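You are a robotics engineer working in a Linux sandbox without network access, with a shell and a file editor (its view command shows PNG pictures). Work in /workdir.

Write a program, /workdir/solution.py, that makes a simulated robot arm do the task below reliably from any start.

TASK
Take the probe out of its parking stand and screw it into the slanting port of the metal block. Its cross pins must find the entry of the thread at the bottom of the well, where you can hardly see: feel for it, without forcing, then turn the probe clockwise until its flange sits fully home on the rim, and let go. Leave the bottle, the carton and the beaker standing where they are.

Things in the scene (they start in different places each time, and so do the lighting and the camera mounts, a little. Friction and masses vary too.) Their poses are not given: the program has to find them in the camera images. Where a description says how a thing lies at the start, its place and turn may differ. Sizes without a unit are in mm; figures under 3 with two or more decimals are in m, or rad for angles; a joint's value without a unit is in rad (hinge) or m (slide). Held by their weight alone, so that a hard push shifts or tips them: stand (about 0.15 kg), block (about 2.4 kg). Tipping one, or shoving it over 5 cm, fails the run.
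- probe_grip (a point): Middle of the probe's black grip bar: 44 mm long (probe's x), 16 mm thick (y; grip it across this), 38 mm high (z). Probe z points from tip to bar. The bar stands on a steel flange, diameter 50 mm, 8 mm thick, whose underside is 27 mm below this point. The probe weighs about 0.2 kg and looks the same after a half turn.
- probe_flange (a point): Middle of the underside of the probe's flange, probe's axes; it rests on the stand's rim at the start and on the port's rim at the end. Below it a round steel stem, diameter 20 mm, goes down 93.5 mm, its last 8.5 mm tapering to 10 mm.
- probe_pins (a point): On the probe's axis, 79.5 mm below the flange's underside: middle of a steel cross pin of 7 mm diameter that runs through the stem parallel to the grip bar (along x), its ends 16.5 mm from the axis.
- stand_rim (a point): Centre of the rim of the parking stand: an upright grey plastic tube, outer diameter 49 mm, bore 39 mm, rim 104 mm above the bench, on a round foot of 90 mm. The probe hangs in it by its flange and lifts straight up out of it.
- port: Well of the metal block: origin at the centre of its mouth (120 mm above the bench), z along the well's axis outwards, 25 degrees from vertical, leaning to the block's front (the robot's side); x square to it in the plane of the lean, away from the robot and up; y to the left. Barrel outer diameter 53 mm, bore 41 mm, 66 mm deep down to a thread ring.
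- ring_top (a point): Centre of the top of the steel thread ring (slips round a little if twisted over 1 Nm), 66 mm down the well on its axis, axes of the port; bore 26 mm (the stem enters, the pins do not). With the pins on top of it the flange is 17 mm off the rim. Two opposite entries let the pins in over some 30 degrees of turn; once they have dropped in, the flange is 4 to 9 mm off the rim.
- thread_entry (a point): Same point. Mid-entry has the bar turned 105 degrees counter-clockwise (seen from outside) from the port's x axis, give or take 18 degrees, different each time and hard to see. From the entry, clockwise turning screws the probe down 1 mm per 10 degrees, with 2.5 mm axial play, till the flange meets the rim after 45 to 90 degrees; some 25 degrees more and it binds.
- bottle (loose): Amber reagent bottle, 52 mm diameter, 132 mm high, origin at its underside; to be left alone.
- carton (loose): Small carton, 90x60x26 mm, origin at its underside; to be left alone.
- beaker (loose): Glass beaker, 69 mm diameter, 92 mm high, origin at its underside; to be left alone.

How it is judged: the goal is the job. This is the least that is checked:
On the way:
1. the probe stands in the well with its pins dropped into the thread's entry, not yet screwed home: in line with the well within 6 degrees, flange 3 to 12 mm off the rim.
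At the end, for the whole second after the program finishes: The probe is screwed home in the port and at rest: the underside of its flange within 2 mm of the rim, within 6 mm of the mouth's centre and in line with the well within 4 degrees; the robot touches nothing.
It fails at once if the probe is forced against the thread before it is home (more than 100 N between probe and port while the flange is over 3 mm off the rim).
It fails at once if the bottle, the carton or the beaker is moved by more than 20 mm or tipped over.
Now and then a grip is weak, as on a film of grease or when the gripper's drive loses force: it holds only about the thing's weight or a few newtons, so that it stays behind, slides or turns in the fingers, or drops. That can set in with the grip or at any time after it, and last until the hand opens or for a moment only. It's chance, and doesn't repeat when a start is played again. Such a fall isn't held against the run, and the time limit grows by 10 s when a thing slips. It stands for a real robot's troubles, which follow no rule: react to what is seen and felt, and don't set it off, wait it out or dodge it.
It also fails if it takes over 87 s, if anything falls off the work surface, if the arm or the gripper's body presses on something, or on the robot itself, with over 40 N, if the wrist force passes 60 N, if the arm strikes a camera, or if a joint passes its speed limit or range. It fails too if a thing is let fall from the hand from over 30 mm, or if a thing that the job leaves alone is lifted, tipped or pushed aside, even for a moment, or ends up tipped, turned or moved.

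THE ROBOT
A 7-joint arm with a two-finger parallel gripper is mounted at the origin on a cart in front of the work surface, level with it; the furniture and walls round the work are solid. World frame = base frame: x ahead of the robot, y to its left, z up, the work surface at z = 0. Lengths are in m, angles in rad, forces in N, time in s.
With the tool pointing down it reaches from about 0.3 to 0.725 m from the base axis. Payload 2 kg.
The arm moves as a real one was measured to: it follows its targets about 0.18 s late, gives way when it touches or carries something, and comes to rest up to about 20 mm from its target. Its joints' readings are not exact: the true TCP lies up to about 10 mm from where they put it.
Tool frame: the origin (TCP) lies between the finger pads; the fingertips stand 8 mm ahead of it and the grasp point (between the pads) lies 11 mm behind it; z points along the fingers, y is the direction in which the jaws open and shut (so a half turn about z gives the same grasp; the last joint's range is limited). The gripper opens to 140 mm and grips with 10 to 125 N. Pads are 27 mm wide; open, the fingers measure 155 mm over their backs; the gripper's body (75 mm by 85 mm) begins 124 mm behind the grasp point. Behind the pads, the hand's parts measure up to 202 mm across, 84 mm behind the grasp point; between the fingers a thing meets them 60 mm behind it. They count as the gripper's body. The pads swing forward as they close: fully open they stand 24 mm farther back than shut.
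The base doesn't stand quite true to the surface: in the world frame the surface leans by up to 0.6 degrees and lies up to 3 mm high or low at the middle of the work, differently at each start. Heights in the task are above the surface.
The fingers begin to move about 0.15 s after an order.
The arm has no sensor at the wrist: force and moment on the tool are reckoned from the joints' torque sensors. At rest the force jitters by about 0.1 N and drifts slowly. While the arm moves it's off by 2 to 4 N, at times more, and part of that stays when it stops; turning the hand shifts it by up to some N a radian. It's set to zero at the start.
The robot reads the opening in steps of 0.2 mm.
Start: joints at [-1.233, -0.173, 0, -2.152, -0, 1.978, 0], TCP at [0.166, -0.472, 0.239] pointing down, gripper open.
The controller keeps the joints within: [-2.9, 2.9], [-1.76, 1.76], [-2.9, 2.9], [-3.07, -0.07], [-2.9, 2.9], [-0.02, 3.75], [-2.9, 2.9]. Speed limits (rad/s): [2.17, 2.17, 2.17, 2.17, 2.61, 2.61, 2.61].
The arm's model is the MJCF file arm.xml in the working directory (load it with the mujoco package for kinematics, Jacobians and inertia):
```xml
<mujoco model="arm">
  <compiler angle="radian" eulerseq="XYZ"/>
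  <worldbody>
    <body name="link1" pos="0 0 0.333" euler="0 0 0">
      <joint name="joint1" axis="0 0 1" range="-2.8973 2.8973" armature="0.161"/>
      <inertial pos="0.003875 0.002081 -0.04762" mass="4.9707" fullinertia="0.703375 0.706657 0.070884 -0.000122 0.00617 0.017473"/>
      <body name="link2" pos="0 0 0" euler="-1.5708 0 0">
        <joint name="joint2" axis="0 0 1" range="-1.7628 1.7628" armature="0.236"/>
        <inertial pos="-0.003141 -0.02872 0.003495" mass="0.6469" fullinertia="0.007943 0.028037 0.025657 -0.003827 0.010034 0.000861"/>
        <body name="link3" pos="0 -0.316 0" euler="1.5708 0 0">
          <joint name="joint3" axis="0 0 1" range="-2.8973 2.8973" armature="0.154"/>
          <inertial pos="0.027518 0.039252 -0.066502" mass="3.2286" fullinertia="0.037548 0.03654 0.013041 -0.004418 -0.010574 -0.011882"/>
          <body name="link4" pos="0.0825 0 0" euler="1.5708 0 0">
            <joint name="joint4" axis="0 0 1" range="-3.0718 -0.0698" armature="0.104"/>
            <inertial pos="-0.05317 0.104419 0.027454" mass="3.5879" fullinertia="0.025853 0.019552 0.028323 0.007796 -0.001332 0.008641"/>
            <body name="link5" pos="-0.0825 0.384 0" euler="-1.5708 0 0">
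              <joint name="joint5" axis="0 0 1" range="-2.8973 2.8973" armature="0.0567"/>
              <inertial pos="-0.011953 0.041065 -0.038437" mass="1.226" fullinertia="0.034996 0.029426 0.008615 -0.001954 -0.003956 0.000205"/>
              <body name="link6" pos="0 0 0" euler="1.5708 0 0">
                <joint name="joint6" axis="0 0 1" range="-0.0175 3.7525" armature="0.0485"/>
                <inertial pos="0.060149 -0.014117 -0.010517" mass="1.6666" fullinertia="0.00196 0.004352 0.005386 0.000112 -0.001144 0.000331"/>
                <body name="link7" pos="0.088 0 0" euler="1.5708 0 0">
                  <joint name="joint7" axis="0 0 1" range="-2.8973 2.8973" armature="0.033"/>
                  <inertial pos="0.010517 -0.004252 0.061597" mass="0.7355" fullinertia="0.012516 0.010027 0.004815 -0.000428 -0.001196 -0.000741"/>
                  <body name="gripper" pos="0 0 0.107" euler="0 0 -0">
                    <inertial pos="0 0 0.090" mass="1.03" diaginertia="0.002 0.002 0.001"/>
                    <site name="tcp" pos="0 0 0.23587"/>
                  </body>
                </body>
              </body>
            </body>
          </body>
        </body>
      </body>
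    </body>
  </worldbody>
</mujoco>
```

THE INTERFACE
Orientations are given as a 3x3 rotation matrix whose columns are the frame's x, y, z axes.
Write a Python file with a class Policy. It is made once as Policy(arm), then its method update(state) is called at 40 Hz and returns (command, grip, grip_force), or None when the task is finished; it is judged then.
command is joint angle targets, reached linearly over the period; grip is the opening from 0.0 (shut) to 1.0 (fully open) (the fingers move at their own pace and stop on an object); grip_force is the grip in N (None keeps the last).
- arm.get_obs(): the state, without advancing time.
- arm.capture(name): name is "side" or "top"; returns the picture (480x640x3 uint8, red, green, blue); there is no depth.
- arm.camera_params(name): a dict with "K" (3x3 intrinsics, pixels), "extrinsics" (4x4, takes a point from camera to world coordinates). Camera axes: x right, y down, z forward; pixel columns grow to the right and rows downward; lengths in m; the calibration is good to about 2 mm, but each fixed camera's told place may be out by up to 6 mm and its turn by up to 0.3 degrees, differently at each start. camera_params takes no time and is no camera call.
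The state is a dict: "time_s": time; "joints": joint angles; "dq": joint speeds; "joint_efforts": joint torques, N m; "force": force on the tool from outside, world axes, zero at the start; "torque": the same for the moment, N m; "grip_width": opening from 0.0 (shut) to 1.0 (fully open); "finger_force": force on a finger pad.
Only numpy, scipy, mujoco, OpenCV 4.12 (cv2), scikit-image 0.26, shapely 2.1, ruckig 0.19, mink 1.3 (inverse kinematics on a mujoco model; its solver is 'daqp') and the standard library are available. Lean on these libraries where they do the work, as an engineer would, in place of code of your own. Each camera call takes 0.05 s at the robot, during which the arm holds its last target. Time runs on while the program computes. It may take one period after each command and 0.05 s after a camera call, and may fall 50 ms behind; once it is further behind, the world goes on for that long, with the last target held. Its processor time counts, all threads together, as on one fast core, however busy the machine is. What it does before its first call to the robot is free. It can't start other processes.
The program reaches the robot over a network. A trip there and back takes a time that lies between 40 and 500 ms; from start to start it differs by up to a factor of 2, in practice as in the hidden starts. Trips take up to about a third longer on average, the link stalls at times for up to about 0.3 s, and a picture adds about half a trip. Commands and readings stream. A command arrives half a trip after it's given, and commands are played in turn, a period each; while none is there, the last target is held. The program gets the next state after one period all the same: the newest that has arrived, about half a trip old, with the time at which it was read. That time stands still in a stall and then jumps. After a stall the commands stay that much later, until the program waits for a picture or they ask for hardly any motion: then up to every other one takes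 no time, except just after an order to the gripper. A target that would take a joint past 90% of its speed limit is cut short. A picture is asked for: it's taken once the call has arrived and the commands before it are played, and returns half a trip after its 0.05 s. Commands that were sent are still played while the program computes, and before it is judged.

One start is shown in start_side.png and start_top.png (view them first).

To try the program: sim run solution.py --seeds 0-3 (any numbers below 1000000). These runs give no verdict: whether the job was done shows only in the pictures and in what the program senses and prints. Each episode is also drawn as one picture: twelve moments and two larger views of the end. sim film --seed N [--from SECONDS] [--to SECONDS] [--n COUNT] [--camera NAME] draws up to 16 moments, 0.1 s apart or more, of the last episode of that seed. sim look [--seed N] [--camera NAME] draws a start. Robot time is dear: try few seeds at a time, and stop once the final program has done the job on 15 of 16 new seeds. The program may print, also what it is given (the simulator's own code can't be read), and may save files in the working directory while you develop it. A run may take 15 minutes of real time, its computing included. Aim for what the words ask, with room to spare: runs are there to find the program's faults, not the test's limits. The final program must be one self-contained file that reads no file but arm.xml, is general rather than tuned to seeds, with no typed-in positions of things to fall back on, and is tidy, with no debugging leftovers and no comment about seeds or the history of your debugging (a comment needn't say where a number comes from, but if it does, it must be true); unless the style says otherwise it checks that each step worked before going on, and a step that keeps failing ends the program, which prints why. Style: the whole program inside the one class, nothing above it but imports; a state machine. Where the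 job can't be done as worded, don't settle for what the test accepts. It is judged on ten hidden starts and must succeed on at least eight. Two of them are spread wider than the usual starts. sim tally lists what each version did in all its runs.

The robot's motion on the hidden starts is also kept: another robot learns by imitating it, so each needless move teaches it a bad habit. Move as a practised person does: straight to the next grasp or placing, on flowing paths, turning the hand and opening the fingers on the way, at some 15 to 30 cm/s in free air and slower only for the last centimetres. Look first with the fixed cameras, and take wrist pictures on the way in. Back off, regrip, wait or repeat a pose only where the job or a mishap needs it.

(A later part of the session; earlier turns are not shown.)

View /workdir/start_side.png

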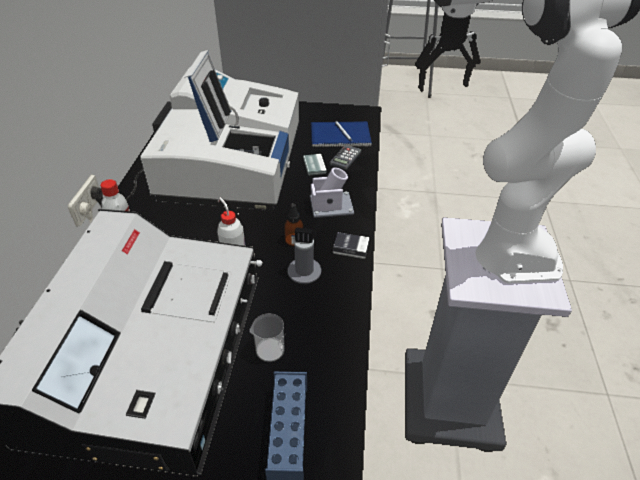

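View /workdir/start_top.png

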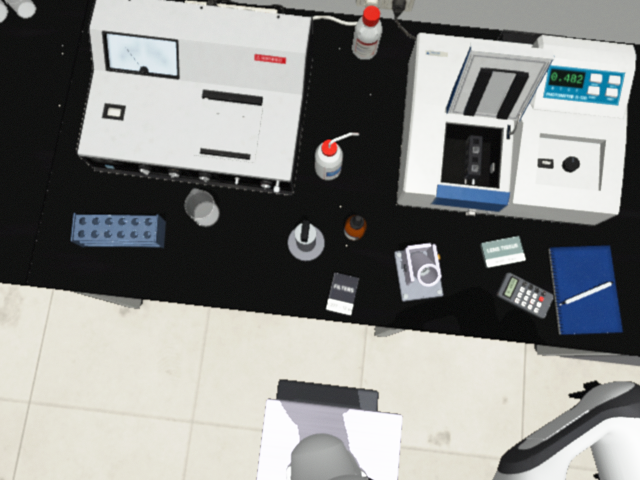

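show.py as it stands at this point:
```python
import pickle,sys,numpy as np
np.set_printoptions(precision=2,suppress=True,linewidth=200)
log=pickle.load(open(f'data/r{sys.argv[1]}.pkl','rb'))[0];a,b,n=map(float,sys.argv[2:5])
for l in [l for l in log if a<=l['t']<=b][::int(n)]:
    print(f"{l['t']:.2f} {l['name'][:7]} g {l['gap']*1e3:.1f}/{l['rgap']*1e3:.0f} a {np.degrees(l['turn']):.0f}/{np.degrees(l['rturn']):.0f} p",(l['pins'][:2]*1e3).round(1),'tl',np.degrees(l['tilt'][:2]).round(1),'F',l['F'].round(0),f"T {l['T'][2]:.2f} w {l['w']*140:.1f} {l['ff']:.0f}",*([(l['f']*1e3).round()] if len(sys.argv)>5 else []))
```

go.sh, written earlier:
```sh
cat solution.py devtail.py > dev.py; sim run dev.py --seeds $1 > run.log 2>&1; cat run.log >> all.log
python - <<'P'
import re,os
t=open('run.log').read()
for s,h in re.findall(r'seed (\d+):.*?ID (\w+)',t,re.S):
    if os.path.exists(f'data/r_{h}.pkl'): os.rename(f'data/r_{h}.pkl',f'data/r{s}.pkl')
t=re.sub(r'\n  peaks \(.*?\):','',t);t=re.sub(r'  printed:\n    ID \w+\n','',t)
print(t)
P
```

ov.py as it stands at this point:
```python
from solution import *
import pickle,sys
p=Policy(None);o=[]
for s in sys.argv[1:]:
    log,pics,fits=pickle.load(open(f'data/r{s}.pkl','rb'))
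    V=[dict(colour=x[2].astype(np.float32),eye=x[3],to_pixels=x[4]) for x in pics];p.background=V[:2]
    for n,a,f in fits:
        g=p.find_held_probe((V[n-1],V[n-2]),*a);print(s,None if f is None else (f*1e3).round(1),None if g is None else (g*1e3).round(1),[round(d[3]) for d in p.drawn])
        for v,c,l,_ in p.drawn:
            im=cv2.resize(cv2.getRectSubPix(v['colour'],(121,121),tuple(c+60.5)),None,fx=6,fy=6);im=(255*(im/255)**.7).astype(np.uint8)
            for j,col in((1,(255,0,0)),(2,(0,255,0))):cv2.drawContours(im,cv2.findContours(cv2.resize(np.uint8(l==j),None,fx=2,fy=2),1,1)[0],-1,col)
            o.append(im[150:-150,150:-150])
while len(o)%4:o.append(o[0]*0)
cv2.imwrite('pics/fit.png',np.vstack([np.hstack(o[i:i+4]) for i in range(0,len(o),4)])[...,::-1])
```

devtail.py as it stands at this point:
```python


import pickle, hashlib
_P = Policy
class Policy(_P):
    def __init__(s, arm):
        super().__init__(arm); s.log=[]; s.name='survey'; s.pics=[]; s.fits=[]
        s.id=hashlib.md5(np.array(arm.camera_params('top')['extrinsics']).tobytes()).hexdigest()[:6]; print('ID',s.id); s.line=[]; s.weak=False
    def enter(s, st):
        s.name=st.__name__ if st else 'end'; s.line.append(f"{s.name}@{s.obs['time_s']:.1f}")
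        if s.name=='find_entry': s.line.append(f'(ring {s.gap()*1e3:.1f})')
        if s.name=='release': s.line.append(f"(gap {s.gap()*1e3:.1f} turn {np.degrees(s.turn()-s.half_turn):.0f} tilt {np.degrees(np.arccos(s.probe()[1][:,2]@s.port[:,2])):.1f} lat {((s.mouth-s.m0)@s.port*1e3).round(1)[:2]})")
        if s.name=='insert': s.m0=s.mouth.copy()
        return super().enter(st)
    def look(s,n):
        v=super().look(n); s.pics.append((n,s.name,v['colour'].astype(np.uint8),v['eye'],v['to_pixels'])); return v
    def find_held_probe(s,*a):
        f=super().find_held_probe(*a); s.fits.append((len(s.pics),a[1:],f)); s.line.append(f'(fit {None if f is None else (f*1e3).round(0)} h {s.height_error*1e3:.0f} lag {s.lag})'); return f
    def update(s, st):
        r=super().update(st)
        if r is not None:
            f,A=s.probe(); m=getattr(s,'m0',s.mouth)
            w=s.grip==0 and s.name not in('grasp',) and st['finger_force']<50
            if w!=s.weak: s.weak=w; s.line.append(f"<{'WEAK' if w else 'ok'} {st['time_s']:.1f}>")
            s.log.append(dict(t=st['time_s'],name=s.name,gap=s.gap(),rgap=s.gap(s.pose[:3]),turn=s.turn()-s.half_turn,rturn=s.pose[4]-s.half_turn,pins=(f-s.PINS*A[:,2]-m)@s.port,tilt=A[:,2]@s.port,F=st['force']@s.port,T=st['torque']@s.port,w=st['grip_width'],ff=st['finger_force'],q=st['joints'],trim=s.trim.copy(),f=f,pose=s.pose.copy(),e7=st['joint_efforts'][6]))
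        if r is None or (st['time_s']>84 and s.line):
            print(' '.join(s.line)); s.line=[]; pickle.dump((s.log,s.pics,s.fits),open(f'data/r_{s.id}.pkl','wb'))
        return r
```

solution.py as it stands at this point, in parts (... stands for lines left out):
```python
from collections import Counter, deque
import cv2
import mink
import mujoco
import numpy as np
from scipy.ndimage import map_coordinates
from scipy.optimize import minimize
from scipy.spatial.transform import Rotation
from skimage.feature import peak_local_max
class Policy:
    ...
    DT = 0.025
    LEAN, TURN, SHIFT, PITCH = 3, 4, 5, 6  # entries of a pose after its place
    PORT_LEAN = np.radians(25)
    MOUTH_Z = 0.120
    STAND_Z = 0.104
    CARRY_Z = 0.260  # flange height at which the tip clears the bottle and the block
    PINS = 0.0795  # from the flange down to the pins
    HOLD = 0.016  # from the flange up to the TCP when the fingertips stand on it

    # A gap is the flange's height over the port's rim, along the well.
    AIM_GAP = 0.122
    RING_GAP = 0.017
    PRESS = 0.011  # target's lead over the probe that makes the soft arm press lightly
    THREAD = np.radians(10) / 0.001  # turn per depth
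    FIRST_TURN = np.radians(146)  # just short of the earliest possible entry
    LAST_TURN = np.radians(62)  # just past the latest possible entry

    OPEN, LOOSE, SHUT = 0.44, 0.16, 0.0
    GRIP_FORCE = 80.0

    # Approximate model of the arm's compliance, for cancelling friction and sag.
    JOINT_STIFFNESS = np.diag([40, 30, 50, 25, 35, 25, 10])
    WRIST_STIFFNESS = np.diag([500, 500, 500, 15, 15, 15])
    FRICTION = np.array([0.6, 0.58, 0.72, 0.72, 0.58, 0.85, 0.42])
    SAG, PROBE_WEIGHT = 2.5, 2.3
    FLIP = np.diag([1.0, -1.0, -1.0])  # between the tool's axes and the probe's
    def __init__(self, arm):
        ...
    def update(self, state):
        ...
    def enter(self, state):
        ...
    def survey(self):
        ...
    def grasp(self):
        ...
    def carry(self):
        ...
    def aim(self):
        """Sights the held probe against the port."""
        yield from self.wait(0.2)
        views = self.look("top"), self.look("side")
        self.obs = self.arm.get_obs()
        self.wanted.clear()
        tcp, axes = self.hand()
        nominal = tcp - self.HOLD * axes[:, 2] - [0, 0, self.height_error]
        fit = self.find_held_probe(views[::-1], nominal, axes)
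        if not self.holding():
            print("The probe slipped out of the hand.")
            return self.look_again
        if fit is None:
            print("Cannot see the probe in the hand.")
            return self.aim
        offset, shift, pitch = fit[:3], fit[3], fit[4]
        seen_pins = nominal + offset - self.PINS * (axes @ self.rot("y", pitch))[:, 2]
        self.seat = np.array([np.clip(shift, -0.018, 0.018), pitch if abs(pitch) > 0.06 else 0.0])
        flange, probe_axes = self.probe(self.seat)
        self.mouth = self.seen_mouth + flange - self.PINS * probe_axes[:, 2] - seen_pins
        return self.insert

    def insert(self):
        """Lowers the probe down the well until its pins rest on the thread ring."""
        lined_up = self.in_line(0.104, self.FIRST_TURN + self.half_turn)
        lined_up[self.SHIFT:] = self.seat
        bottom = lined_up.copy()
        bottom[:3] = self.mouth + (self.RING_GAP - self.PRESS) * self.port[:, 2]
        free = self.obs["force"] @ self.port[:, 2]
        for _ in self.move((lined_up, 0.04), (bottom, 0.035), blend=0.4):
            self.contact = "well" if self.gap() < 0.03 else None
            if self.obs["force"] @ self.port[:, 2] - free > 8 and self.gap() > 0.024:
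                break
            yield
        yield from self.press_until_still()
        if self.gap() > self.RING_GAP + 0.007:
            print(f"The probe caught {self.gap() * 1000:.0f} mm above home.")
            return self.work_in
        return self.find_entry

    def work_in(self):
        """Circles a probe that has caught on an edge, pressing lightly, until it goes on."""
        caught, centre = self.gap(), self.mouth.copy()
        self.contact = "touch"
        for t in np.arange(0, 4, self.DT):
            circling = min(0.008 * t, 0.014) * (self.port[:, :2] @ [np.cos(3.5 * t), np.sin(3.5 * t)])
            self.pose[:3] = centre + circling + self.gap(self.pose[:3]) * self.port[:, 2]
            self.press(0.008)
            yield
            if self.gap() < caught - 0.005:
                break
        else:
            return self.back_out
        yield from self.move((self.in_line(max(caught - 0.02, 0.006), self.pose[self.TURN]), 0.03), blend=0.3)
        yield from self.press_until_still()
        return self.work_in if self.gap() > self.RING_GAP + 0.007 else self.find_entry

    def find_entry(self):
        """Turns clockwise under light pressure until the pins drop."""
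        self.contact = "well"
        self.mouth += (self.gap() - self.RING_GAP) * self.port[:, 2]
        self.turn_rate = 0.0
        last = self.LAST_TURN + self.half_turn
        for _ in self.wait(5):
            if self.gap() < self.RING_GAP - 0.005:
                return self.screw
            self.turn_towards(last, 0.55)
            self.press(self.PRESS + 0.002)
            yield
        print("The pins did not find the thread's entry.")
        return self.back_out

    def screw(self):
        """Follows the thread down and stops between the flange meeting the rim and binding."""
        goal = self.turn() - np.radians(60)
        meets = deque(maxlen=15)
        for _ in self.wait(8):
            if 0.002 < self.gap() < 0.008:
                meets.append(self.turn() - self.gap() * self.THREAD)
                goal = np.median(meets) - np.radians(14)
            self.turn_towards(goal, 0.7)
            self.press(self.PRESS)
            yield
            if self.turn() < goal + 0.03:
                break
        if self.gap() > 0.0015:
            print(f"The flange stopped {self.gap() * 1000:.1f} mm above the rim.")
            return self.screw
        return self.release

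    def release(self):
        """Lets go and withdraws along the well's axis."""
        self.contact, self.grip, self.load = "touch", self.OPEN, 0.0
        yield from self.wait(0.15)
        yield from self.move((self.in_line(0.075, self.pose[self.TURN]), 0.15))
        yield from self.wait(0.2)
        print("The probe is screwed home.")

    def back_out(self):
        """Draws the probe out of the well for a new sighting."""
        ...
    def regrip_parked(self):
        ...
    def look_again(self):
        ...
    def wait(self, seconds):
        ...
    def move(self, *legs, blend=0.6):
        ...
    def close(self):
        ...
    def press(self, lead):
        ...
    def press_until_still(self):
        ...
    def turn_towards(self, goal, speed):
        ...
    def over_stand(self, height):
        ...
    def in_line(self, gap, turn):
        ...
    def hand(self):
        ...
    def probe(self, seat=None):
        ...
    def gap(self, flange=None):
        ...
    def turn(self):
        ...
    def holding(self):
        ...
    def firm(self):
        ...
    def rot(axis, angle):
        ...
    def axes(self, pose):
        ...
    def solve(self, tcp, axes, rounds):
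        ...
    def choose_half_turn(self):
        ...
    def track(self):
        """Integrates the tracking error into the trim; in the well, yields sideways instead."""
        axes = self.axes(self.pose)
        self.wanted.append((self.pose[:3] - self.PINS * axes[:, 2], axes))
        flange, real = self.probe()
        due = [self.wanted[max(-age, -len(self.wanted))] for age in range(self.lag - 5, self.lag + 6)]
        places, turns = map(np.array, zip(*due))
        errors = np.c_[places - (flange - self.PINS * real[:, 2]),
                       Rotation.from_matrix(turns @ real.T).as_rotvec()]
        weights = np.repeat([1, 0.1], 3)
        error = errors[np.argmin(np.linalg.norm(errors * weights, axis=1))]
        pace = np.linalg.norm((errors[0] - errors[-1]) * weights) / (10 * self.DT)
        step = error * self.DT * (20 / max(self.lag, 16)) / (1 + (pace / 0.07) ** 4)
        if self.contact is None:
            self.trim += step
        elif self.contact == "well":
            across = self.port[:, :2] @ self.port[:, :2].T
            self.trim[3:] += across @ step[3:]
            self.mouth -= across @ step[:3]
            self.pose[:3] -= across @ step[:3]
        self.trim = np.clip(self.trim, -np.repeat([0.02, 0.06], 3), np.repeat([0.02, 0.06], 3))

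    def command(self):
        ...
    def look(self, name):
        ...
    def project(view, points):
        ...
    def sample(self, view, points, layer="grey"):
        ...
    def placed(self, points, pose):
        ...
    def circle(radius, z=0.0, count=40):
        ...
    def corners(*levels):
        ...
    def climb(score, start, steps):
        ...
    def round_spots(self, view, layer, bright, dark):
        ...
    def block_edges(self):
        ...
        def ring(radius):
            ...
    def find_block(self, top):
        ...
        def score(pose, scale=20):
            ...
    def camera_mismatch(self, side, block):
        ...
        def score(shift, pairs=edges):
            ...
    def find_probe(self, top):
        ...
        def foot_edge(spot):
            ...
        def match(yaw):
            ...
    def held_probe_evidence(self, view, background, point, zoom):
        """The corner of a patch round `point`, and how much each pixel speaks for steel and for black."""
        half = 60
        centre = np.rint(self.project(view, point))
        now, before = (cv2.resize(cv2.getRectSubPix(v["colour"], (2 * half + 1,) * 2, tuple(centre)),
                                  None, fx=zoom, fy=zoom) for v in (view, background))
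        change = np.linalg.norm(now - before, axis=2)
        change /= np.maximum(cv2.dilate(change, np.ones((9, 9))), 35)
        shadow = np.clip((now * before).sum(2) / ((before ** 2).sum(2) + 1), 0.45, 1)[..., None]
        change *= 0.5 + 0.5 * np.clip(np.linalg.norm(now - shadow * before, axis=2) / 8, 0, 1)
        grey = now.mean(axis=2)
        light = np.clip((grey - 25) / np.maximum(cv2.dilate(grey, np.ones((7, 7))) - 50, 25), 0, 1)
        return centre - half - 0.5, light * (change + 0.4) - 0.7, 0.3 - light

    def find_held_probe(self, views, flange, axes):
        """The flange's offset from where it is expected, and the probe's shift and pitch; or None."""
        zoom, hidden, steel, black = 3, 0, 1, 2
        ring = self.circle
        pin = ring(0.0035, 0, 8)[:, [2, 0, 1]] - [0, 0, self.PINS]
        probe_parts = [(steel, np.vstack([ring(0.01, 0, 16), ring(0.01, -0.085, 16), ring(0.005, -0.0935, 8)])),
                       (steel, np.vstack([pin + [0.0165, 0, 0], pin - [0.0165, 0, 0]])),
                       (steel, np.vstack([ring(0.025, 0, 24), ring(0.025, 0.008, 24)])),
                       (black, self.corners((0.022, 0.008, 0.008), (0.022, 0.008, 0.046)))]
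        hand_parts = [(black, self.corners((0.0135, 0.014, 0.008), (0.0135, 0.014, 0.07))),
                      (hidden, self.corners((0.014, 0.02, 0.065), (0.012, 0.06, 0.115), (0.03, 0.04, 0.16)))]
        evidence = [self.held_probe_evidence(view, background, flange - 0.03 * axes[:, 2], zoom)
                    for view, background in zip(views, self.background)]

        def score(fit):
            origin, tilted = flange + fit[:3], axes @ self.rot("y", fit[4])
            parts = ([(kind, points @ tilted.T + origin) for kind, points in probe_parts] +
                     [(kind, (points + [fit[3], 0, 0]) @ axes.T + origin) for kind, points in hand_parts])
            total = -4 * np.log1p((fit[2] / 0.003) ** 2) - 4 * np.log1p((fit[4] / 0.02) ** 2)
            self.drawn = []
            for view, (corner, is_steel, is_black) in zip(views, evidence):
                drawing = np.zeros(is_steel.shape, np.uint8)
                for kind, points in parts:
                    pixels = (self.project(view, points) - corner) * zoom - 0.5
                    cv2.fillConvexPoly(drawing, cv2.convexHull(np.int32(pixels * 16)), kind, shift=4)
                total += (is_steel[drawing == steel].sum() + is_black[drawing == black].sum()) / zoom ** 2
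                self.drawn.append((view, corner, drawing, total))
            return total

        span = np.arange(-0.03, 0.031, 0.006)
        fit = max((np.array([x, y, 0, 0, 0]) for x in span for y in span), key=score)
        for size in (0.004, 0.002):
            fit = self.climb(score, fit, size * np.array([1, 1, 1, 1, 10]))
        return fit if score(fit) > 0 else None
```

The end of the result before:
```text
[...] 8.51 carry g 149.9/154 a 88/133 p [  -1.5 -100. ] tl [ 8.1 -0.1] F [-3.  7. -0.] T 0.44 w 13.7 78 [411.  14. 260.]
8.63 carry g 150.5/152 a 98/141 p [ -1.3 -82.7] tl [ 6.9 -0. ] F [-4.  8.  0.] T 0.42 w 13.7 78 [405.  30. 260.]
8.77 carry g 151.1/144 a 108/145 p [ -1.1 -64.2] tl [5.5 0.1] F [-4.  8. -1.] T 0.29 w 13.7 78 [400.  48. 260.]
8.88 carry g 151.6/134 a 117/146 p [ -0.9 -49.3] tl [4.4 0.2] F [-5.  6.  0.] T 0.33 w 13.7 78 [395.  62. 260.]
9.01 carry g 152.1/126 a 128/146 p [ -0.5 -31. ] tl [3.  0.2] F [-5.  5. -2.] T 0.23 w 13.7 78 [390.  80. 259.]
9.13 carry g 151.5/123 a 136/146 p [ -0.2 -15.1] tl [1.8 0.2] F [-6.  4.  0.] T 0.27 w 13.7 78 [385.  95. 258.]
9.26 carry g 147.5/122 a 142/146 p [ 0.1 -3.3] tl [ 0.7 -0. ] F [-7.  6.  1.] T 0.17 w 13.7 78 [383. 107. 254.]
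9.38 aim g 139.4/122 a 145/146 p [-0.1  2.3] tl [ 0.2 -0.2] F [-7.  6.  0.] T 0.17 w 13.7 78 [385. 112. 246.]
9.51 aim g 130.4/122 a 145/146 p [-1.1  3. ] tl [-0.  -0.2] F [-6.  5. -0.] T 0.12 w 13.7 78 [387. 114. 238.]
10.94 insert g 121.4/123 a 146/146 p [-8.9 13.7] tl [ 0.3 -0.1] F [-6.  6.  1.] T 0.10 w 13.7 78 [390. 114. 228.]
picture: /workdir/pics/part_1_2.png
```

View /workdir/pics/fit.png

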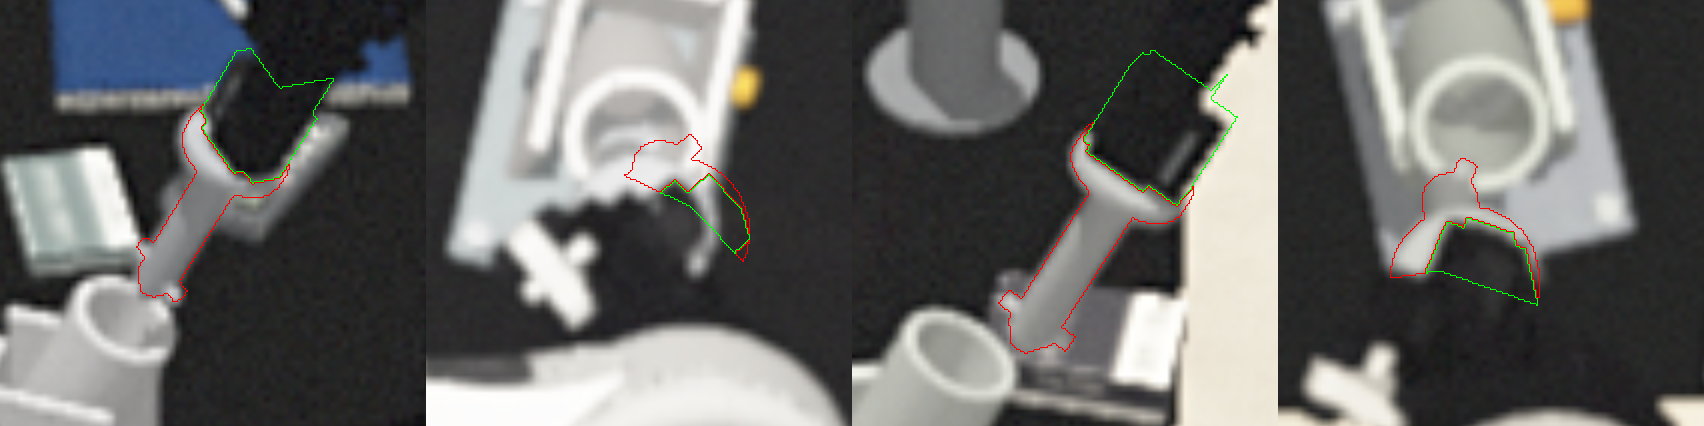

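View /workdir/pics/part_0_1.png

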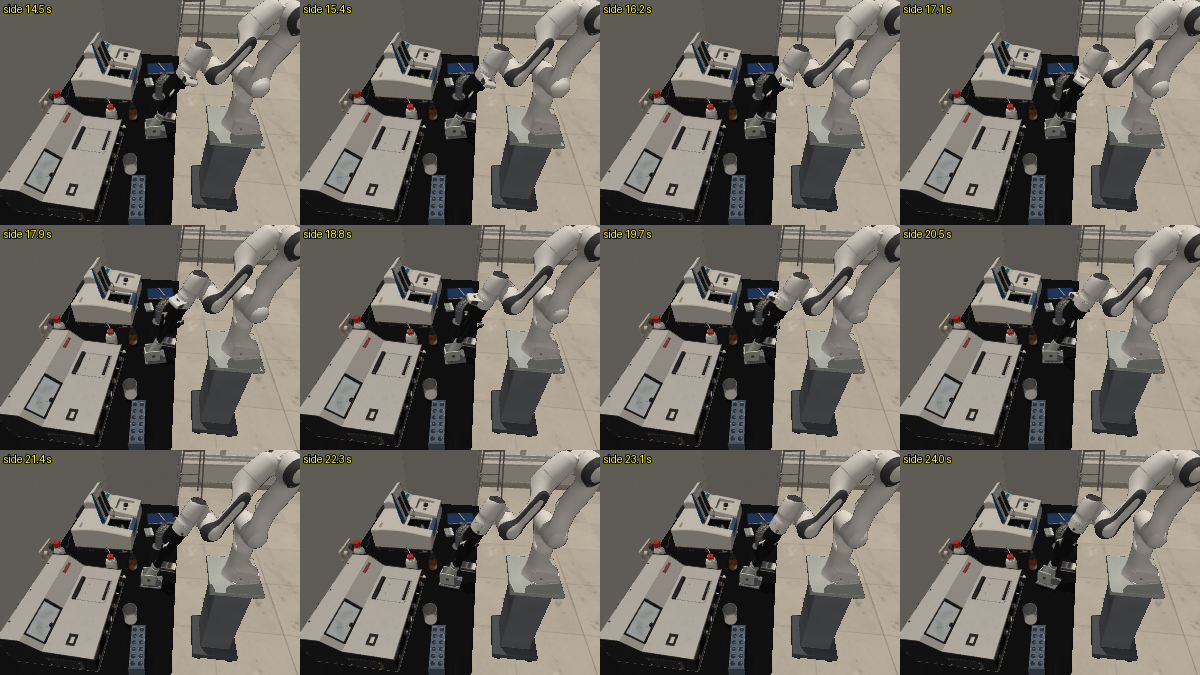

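```bash
cd /workdir; cat > ed.py <<'E'
s=open('solution.py').read()
def rep(a,b):
    global s
    assert s.count(a)==1,(s.count(a),a); s=s.replace(a,b)
def between(a,b,new):
    global s
    i=s.index(a);j=s.index(b,i) if b else len(s);s=s[:i]+new+s[j:]
def save(): open('solution.py','w').write(s)
E
python - <<'E'
from ed import *
rep("np.radians(146)  #","np.radians(164)  #")
rep("    THREAD = np.radians(10) / 0.001  # turn per depth\n","    SCREW_TURN = np.radians(104)  # from the pins' drop to between seating and binding\n")
between("    def find_entry","    def release",'''    def find_entry(self):
        """Turns clockwise under light pressure until the pins drop."""
        self.contact = "well"
        self.mouth += (self.gap() - self.RING_GAP) * self.port[:, 2]
        self.turn_rate = 0.0
        felt = []
        for _ in self.wait(5):
            felt.append((self.turn(), self.gap()))
            if self.gap() < self.RING_GAP - 0.0055:
                break
            self.turn_towards(self.LAST_TURN + self.half_turn, 0.55)
            self.press(self.PRESS + 0.002)
            yield
        else:
            print("The pins did not find the thread's entry.")
            return self.back_out
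        just_before = max(gap for turn, gap in felt if turn < self.turn() + 0.25)
        sudden = just_before - self.gap() > 0.0027  # if not, the pins were in the thread all along
        self.home_turn = (self.turn() if sudden else felt[0][0]) - self.SCREW_TURN
        return self.screw

    def screw(self):
        """Follows the thread down and stops between the flange meeting the rim and binding."""
        twists = deque(maxlen=40)
        for _ in self.wait(6):
            twists.append(self.obs["torque"] @ self.port[:, 2])
            if np.mean(list(twists)[-4:]) - np.median(twists) > 0.35:
                self.home_turn = self.pose[self.TURN] = self.turn()
                self.turn_rate = 0.0
                print('bind')
            self.turn_towards(self.home_turn, 0.7)
            self.press(self.PRESS)
            yield
            if self.turn() < self.home_turn + 0.03:
                break
        return self.release

''')
rep("0.7, 0.3 - light\n","0.7, 0.3 - light\n")
between("        light = np.clip(","    def find_held_probe",'''        light = np.clip((grey - 25) / np.maximum(cv2.dilate(grey, np.ones((7, 7))) - 35, 25), 0, 1)
        was_light = np.clip((before.mean(axis=2) - 35) / 25, 0, 1)
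        steel = light * (change - 0.25) - (1 - light) * (0.75 - 0.5 * was_light)
        black = light * (0.5 * change - 0.75) + (1 - light) * 0.75 * was_light
        return centre - half - 0.5, steel, black

''')
rep("zoom, hidden, steel, black = 3, 0, 1, 2","zoom, steel, black = 3, 1, 2")
between("        hand_parts =","        evidence =",'''        hand_parts = [self.corners((0.0135, 0.014, 0.008), (0.0135, 0.014, 0.073)),
                      self.corners((0.012, 0.016, 0.065), (0.012, 0.038, 0.095)),
                      self.corners((0.018, 0.024, 0.085), (0.018, 0.020, 0.16)),
                      self.corners((0.013, 0.040, 0.095), (0.013, 0.058, 0.16))]
''')
rep("[(kind, (points + [fit[3], 0, 0]) @ axes.T + origin) for kind, points in hand_parts]","[(black, (points + [fit[3], 0, 0]) @ axes.T + origin) for points in hand_parts]")
between("        for size in (0.004, 0.002)",None,'''        steps = np.array([0.003, 0.003, 0.003, 0.003, 0.03])
        sight = flange - views[0]["eye"]
        sight = np.r_[sight / np.linalg.norm(sight), 0, 0]
        fit = self.climb(score, fit, steps)
        fit = max((fit + depth * sight for depth in np.arange(-0.03, 0.031, 0.002)), key=score)
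        fit = self.climb(score, fit, steps)
        return fit if score(fit) > 0 else None
''')
rep("[0, 0, self.height_error]","[0, 0, self.height_error / 2]")
between("        yield from self.move((self.in_line(max(caught","        yield from self.press_until_still()\n        return self.work_in if",'''        self.contact = "well"
        yield from self.move((self.in_line(self.RING_GAP - self.PRESS, self.pose[self.TURN]), 0.035), blend=0.3)
''')
save()
E
sed -i 's/im\[150:-150,150:-150\]/im[110:-110,130:-130]/' ov.py; python ov.py 0 1
```

View /workdir/pics/fit.png

```text
0 [  3.1 -10.3  -0.8   1.2   3. ] [2.4 3.1 7.3 1.2 6.7] [553, 557]
1 [-11.6  11.   -0.1  -4.8  -7.8] [-10.8  12.3  -0.8 -10.   -6.4] [410, 375]
```

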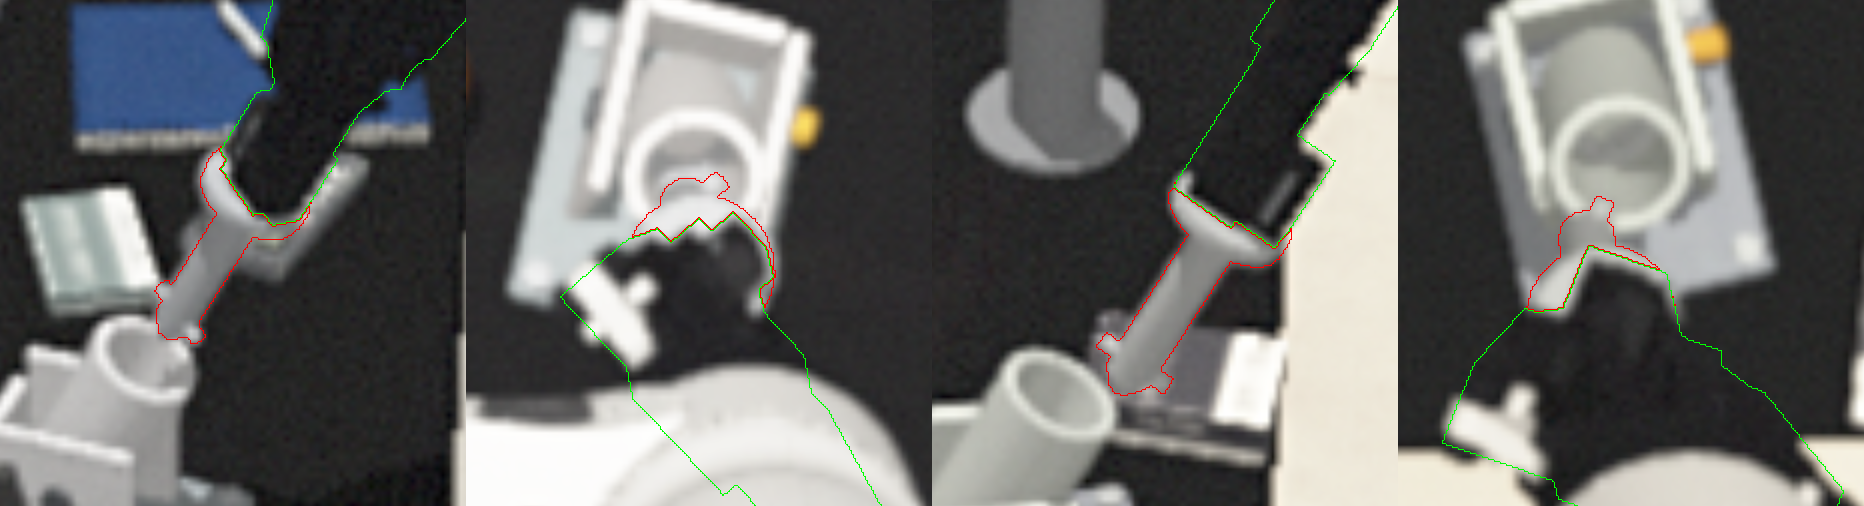

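```bash
cd /workdir; python - <<'E'
from ed import *
rep('''        return centre - half - 0.5, steel, black
''','''        radius = np.hypot(*(np.indices(grey.shape, np.float32) / zoom - half))
        return centre - half - 0.5, steel, black * np.clip((34 - radius) / 12, 0, 1)
''')
rep("flange - 0.03 * axes[:, 2], zoom","flange, zoom")
rep('''            self.mouth -= across @ step[:3]
            self.pose[:3] -= across @ step[:3]
''','''            give = -across @ step[:3]
            if np.linalg.norm(across @ (self.mouth + give - self.aimed_mouth)) < 0.016:
                self.mouth += give
                self.pose[:3] += give
''')
rep("        return self.insert\n","        self.aimed_mouth = self.mouth.copy()\n        return self.insert\n")
save()
E
python ov.py 0 1; sed -i "s/if s.name=='release'/if s.name=='screw': s.line.append(f'(drop {np.degrees(s.turn()-s.half_turn):.0f} goal {np.degrees(s.home_turn-s.half_turn):.0f})')\n        if s.name=='release'/" devtail.py; sh go.sh 1-4; for s in 1 2; do python show.py $s 15 24 7; done
```

```text
0 [  3.1 -10.3  -0.8   1.2   3. ] [ 3.5 -6.   0.8 -1.   3.9] [361, 495]
1 [-11.6  11.   -0.1  -4.8  -7.8] [-11.3  11.3  -0.6  -8.2  -3.5] [180, 291]
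seed 1: ran (22.39 s, 0.38 s of it while the program computed) {'wrist_N': 13.78, 'joint_speed': 0.48}
    The probe is screwed home.
    grasp@1.1 carry@5.2 aim@9.5 (fit [-12.  10.  -2.  -6.  -6.] h 3 lag 24) insert@10.8 find_entry@15.0 (ring 19.0) screw@16.4 (drop 141 goal 37) release@19.3 (gap -2.1 turn 39 tilt 0.5 lat [ 7.  -1.4]) end@20.8
seed 2: ran (22.37 s, 0.34 s of it while the program computed) {'wrist_N': 17.02, 'joint_speed': 0.37}
    The probe is screwed home.
    grasp@0.8 carry@6.3 aim@9.6 (fit [-1. 12. -1.  9. -0.] h 3 lag 20) insert@10.8 <WEAK 13.0> <ok 13.1> find_entry@14.9 (ring 19.2) screw@16.2 (drop 139 goal 35) release@19.2 (gap 1.7 turn 37 tilt 0.2 lat [ 2.4 -2.5]) end@20.7
seed 3: ran (21.32 s, 0.33 s of it while the program computed) {'wrist_N': 12.1, 'joint_speed': 0.37}
    The probe is screwed home.
    grasp@0.8 carry@4.8 aim@8.7 (fit [ -4.  -2.   0.  -1. -11.] h -1 lag 19) insert@9.6 find_entry@13.8 (ring 18.5) screw@15.4 (drop 128 goal 24) release@18.3 (gap 0.7 turn 26 tilt 0.3 lat [3.4 4.9]) end@19.8
seed 4: ran (22.23 s, 0.33 s of it while the program computed) {'wrist_N': 18.22, 'joint_speed': 0.35}
    The probe is screwed home.
    grasp@1.1 carry@6.3 aim@9.4 (fit [-1.  8.  1. -1.  8.] h 6 lag 24) insert@10.8 find_entry@14.9 (ring 19.4) screw@16.1 (drop 145 goal 41) release@19.1 (gap 1.2 turn 43 tilt 0.1 lat [4.9 1.4]) end@20.6
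seed 1 drawn, picture: /workdir/pics/film_29_1.png
seed 2 drawn, picture: /workdir/pics/film_29_2.png
seed 3 drawn, picture: /workdir/pics/film_29_3.png
seed 4 drawn, picture: /workdir/pics/film_29_4.png
4 run

15.01 find_en g 17.0/5 a 164/164 p [ 5.9 -0.8] tl [-0.8 -0.1] F [-9.  4. 10.] T -0.01 w 13.9 76
15.19 find_en g 17.0/4 a 164/161 p [ 7.7 -1.3] tl [-1. -0.] F [-9.  4. 11.] T 0.03 w 13.9 74
15.37 find_en g 17.0/4 a 164/155 p [ 7.9 -1.3] tl [-1. -0.] F [-10.   4.  11.] T 0.03 w 13.9 74
15.53 find_en g 17.0/4 a 164/150 p [ 8.  -1.4] tl [-1. -0.] F [-10.   4.  10.] T 0.03 w 13.9 74
15.70 find_en g 17.0/4 a 161/144 p [ 8.8 -1.7] tl [-0.9  0. ] F [-10.   4.  10.] T 0.10 w 13.9 74
15.89 find_en g 15.7/3 a 157/139 p [ 9.4 -4. ] tl [-0.6  0.2] F [-10.   4.   8.] T 0.14 w 13.9 72
16.07 find_en g 15.0/3 a 152/133 p [11.6 -5.8] tl [-0.5  0.3] F [-9.  3.  8.] T 0.23 w 13.9 71
16.24 find_en g 14.0/2 a 146/128 p [11.8 -5.9] tl [-0.2  0.3] F [-8.  4.  7.] T 0.15 w 13.9 71
16.42 screw g 10.6/0 a 141/122 p [ 7.7 -4. ] tl [0.4 0.2] F [-6.  4.  3.] T 0.20 w 13.9 68
16.59 screw g 8.1/-2 a 135/115 p [ 6.  -2.8] tl [0.8 0.1] F [-7.  5.  4.] T 0.24 w 13.9 68
16.76 screw g 7.4/-3 a 130/108 p [ 5.9 -3.7] tl [0.9 0.1] F [-7.  6.  5.] T 0.28 w 13.7 72
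16.90 screw g 6.7/-4 a 126/101 p [ 6.3 -4.4] tl [0.9 0.1] F [-8.  6.  5.] T 0.37 w 13.7 73
17.11 screw g 5.2/-5 a 118/94 p [ 6.5 -6.4] tl [1.  0.2] F [-8.  6.  6.] T 0.43 w 13.7 73
17.28 screw g 4.2/-6 a 111/87 p [ 5.9 -7.7] tl [1.1 0.2] F [-7.  7.  9.] T 0.48 w 13.7 74
17.47 screw g 3.3/-7 a 104/80 p [ 4.8 -8.4] tl [1.1 0.3] F [-7.  6. 10.] T 0.45 w 13.7 75
17.62 screw g 2.4/-8 a 97/73 p [ 4.3 -8.5] tl [1.1 0.2] F [-7.  7.  8.] T 0.56 w 13.7 75
17.81 screw g 1.5/-9 a 90/66 p [ 4.5 -6.9] tl [0.9 0.1] F [-6.  9.  8.] T 0.65 w 13.7 75
17.98 screw g 0.8/-10 a 83/59 p [ 4.4 -4.7] tl [ 0.7 -0. ] F [-7.  9.  9.] T 0.70 w 13.7 75
18.16 screw g 0.2/-10 a 76/52 p [ 4.7 -2.3] tl [ 0.6 -0.2] F [-6.  8.  9.] T 0.64 w 13.7 76
18.34 screw g -0.4/-11 a 69/45 p [ 5.1 -0.4] tl [ 0.4 -0.3] F [-5.  8. 10.] T 0.59 w 13.7 76
18.52 screw g -0.9/-11 a 62/41 p [5.9 1. ] tl [ 0.2 -0.4] F [-5.  9.  9.] T 0.70 w 13.7 76
18.68 screw g -1.3/-12 a 55/38 p [6.8 2. ] tl [ 0.  -0.5] F [-4.  9.  8.] T 0.52 w 13.7 77
18.86 screw g -1.4/-12 a 48/38 p [8.  2.1] tl [-0.2 -0.5] F [-4.  8.  9.] T 0.52 w 13.7 78
19.03 screw g -1.7/-12 a 43/37 p [8.5 2. ] tl [-0.3 -0.4] F [-4.  7.  9.] T 0.51 w 13.7 78
19.19 screw g -2.0/-13 a 40/37 p [9.  1.6] tl [-0.4 -0.4] F [-4.  7.  9.] T 0.54 w 13.7 78
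19.38 release g -2.2/-13 a 38/37 p [9.3 1.5] tl [-0.4 -0.3] F [-3.  7.  9.] T 0.50 w 13.7 78
19.55 release g -2.3/-11 a 38/37 p [9.4 1.5] tl [-0.5 -0.2] F [-3.  6.  9.] T 0.47 w 13.9 75
19.73 release g -2.3/-0 a 37/37 p [9.4 1.5] tl [-0.5 -0.1] F [-4.  6. 11.] T 0.47 w 13.9 75
19.92 release g -4.1/23 a 37/37 p [ 8.7 -0.1] tl [-0.4 -0. ] F [1. 5. 1.] T 0.46 w 42.6 0
20.08 release g -7.8/49 a 37/37 p [ 4. -2.] tl [0.2 0. ] F [-0.  6.  2.] T 0.51 w 61.6 1
20.26 release g -6.6/68 a 37/37 p [ 2.9 -2. ] tl [0.4 0. ] F [-0.  6. -1.] T 0.52 w 61.6 0
20.43 release g 4.0/75 a 37/37 p [-0.  -2.5] tl [1.1 0.1] F [-0.  7. -3.] T 0.59 w 61.6 0
20.60 release g 28.6/75 a 37/37 p [ 2.1 -3.1] tl [1.3 0.3] F [0. 6. 0.] T 0.47 w 61.6 0
15.00 find_en g 17.0/4 a 164/162 p [ 3.4 -0.4] tl [-0.5 -0. ] F [-3.  0. 10.] T 0.03 w 13.3 85
15.18 find_en g 17.0/4 a 164/157 p [ 3.4 -0.4] tl [-0.5 -0. ] F [-3.  0. 11.] T 0.04 w 13.3 85
15.35 find_en g 17.0/4 a 164/151 p [ 3.1 -0.6] tl [-0.4 -0.1] F [-2.  1.  9.] T 0.09 w 13.3 85
15.53 find_en g 16.9/4 a 160/146 p [ 3.  -1.5] tl [-0.2 -0.1] F [-2.  2. 11.] T 0.07 w 13.3 85
15.69 find_en g 16.8/4 a 155/140 p [ 2.9 -1.9] tl [-0. -0.] F [-2.  1. 10.] T 0.06 w 13.3 85
15.88 find_en g 16.4/4 a 150/135 p [ 2.6 -1.3] tl [ 0.1 -0.1] F [-2.  2.  9.] T -0.12 w 13.3 85
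16.03 find_en g 14.3/3 a 145/129 p [2.8 0.2] tl [ 0.3 -0.1] F [-1. -0.  6.] T -0.02 w 13.3 84
16.22 screw g 11.4/1 a 139/124 p [ 2.  -0.6] tl [ 0.6 -0.2] F [ 1. -1.  3.] T 0.09 w 13.3 84
16.40 screw g 9.3/-1 a 133/117 p [ 1.8 -1.6] tl [ 0.7 -0.1] F [-0. -1.  1.] T 0.05 w 13.3 84
16.57 screw g 8.2/-2 a 128/110 p [ 3.  -1.4] tl [ 0.6 -0.1] F [-2.  0.  6.] T 0.05 w 13.3 84
16.74 screw g 7.4/-3 a 122/103 p [ 3.  -1.7] tl [ 0.5 -0.1] F [-3. -1.  8.] T 0.14 w 13.3 85
16.79 screw g 7.1/-4 a 120/96 p [ 3.1 -1.7] tl [ 0.4 -0.1] F [-3. -2.  8.] T 0.19 w 13.3 85
17.08 screw g 6.0/-4 a 109/89 p [ 2.9 -2. ] tl [ 0.3 -0. ] F [-3. -2.  9.] T 0.13 w 13.3 85
17.27 screw g 5.6/-5 a 104/82 p [ 2.8 -2.1] tl [ 0.2 -0. ] F [-3. -1.  9.] T 0.16 w 13.3 85
17.44 screw g 5.0/-6 a 98/75 p [ 2.6 -2.2] tl [ 0.2 -0. ] F [-4. -2.  8.] T 0.14 w 13.3 85
17.62 screw g 4.3/-6 a 91/68 p [ 2.3 -2.4] tl [ 0.2 -0. ] F [-3. -2.  9.] T 0.20 w 13.3 85
17.80 screw g 3.7/-7 a 84/61 p [ 2.1 -2.5] tl [ 0.2 -0. ] F [-4. -2. 11.] T 0.17 w 13.3 85
17.98 screw g 3.0/-7 a 77/54 p [ 1.7 -2.5] tl [ 0.2 -0. ] F [-4. -2. 10.] T 0.16 w 13.3 85
18.15 screw g 2.3/-8 a 70/47 p [ 1.6 -2.6] tl [ 0.2 -0. ] F [-3. -2. 10.] T 0.12 w 13.3 85
18.32 screw g 1.9/-9 a 63/41 p [ 1.7 -2.3] tl [ 0.2 -0. ] F [-4. -0. 16.] T 0.16 w 13.3 85
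18.49 screw g 1.8/-9 a 56/37 p [ 1.7 -2.2] tl [ 0.2 -0. ] F [-5. -1. 16.] T 0.28 w 13.3 86
18.68 screw g 1.8/-9 a 49/35 p [ 1.5 -2.2] tl [ 0.2 -0.1] F [-5. -2. 16.] T 0.26 w 13.3 86
18.85 screw g 1.7/-9 a 43/35 p [ 1.3 -2.5] tl [ 0.2 -0.1] F [-5.  0. 16.] T 0.16 w 13.3 86
18.97 screw g 1.7/-9 a 40/35 p [ 1.2 -2.7] tl [ 0.2 -0.1] F [-6.  0. 17.] T 0.21 w 13.3 86
19.19 release g 1.7/-9 a 37/35 p [ 1.1 -2.6] tl [ 0.2 -0.1] F [-7. -0. 16.] T 0.28 w 13.3 86
19.37 release g 1.7/-9 a 36/35 p [ 1.1 -2.5] tl [ 0.1 -0.2] F [-6. -0. 17.] T 0.26 w 13.3 86
19.53 release g 1.7/-6 a 35/35 p [ 1.3 -2.5] tl [ 0.1 -0.2] F [-5. -0. 14.] T 0.26 w 13.3 85
19.73 release g 1.5/9 a 35/35 p [ 1.2 -2.4] tl [ 0.  -0.2] F [-5. -0. 18.] T 0.24 w 13.3 86
19.90 release g -3.8/34 a 35/35 p [-1.1 -2.8] tl [0.1 0. ] F [-2. -0.  1.] T 0.12 w 54.4 0
20.07 release g -5.8/58 a 35/35 p [-3.  -2.4] tl [0.3 0. ] F [-2. -1.  1.] T 0.16 w 61.6 1
20.25 release g -2.4/72 a 35/35 p [-5.6 -1. ] tl [ 0.8 -0.1] F [-2. -1. -3.] T 0.15 w 61.6 0
20.43 release g 14.1/75 a 35/35 p [-6.1  0.1] tl [ 1.2 -0.3] F [-2. -2. -2.] T 0.22 w 61.6 0
20.60 release g 41.3/75 a 35/35 p [-3.  0.] tl [ 1.1 -0.4] F [-2. -2. -1.] T 0.18 w 61.6 0
```

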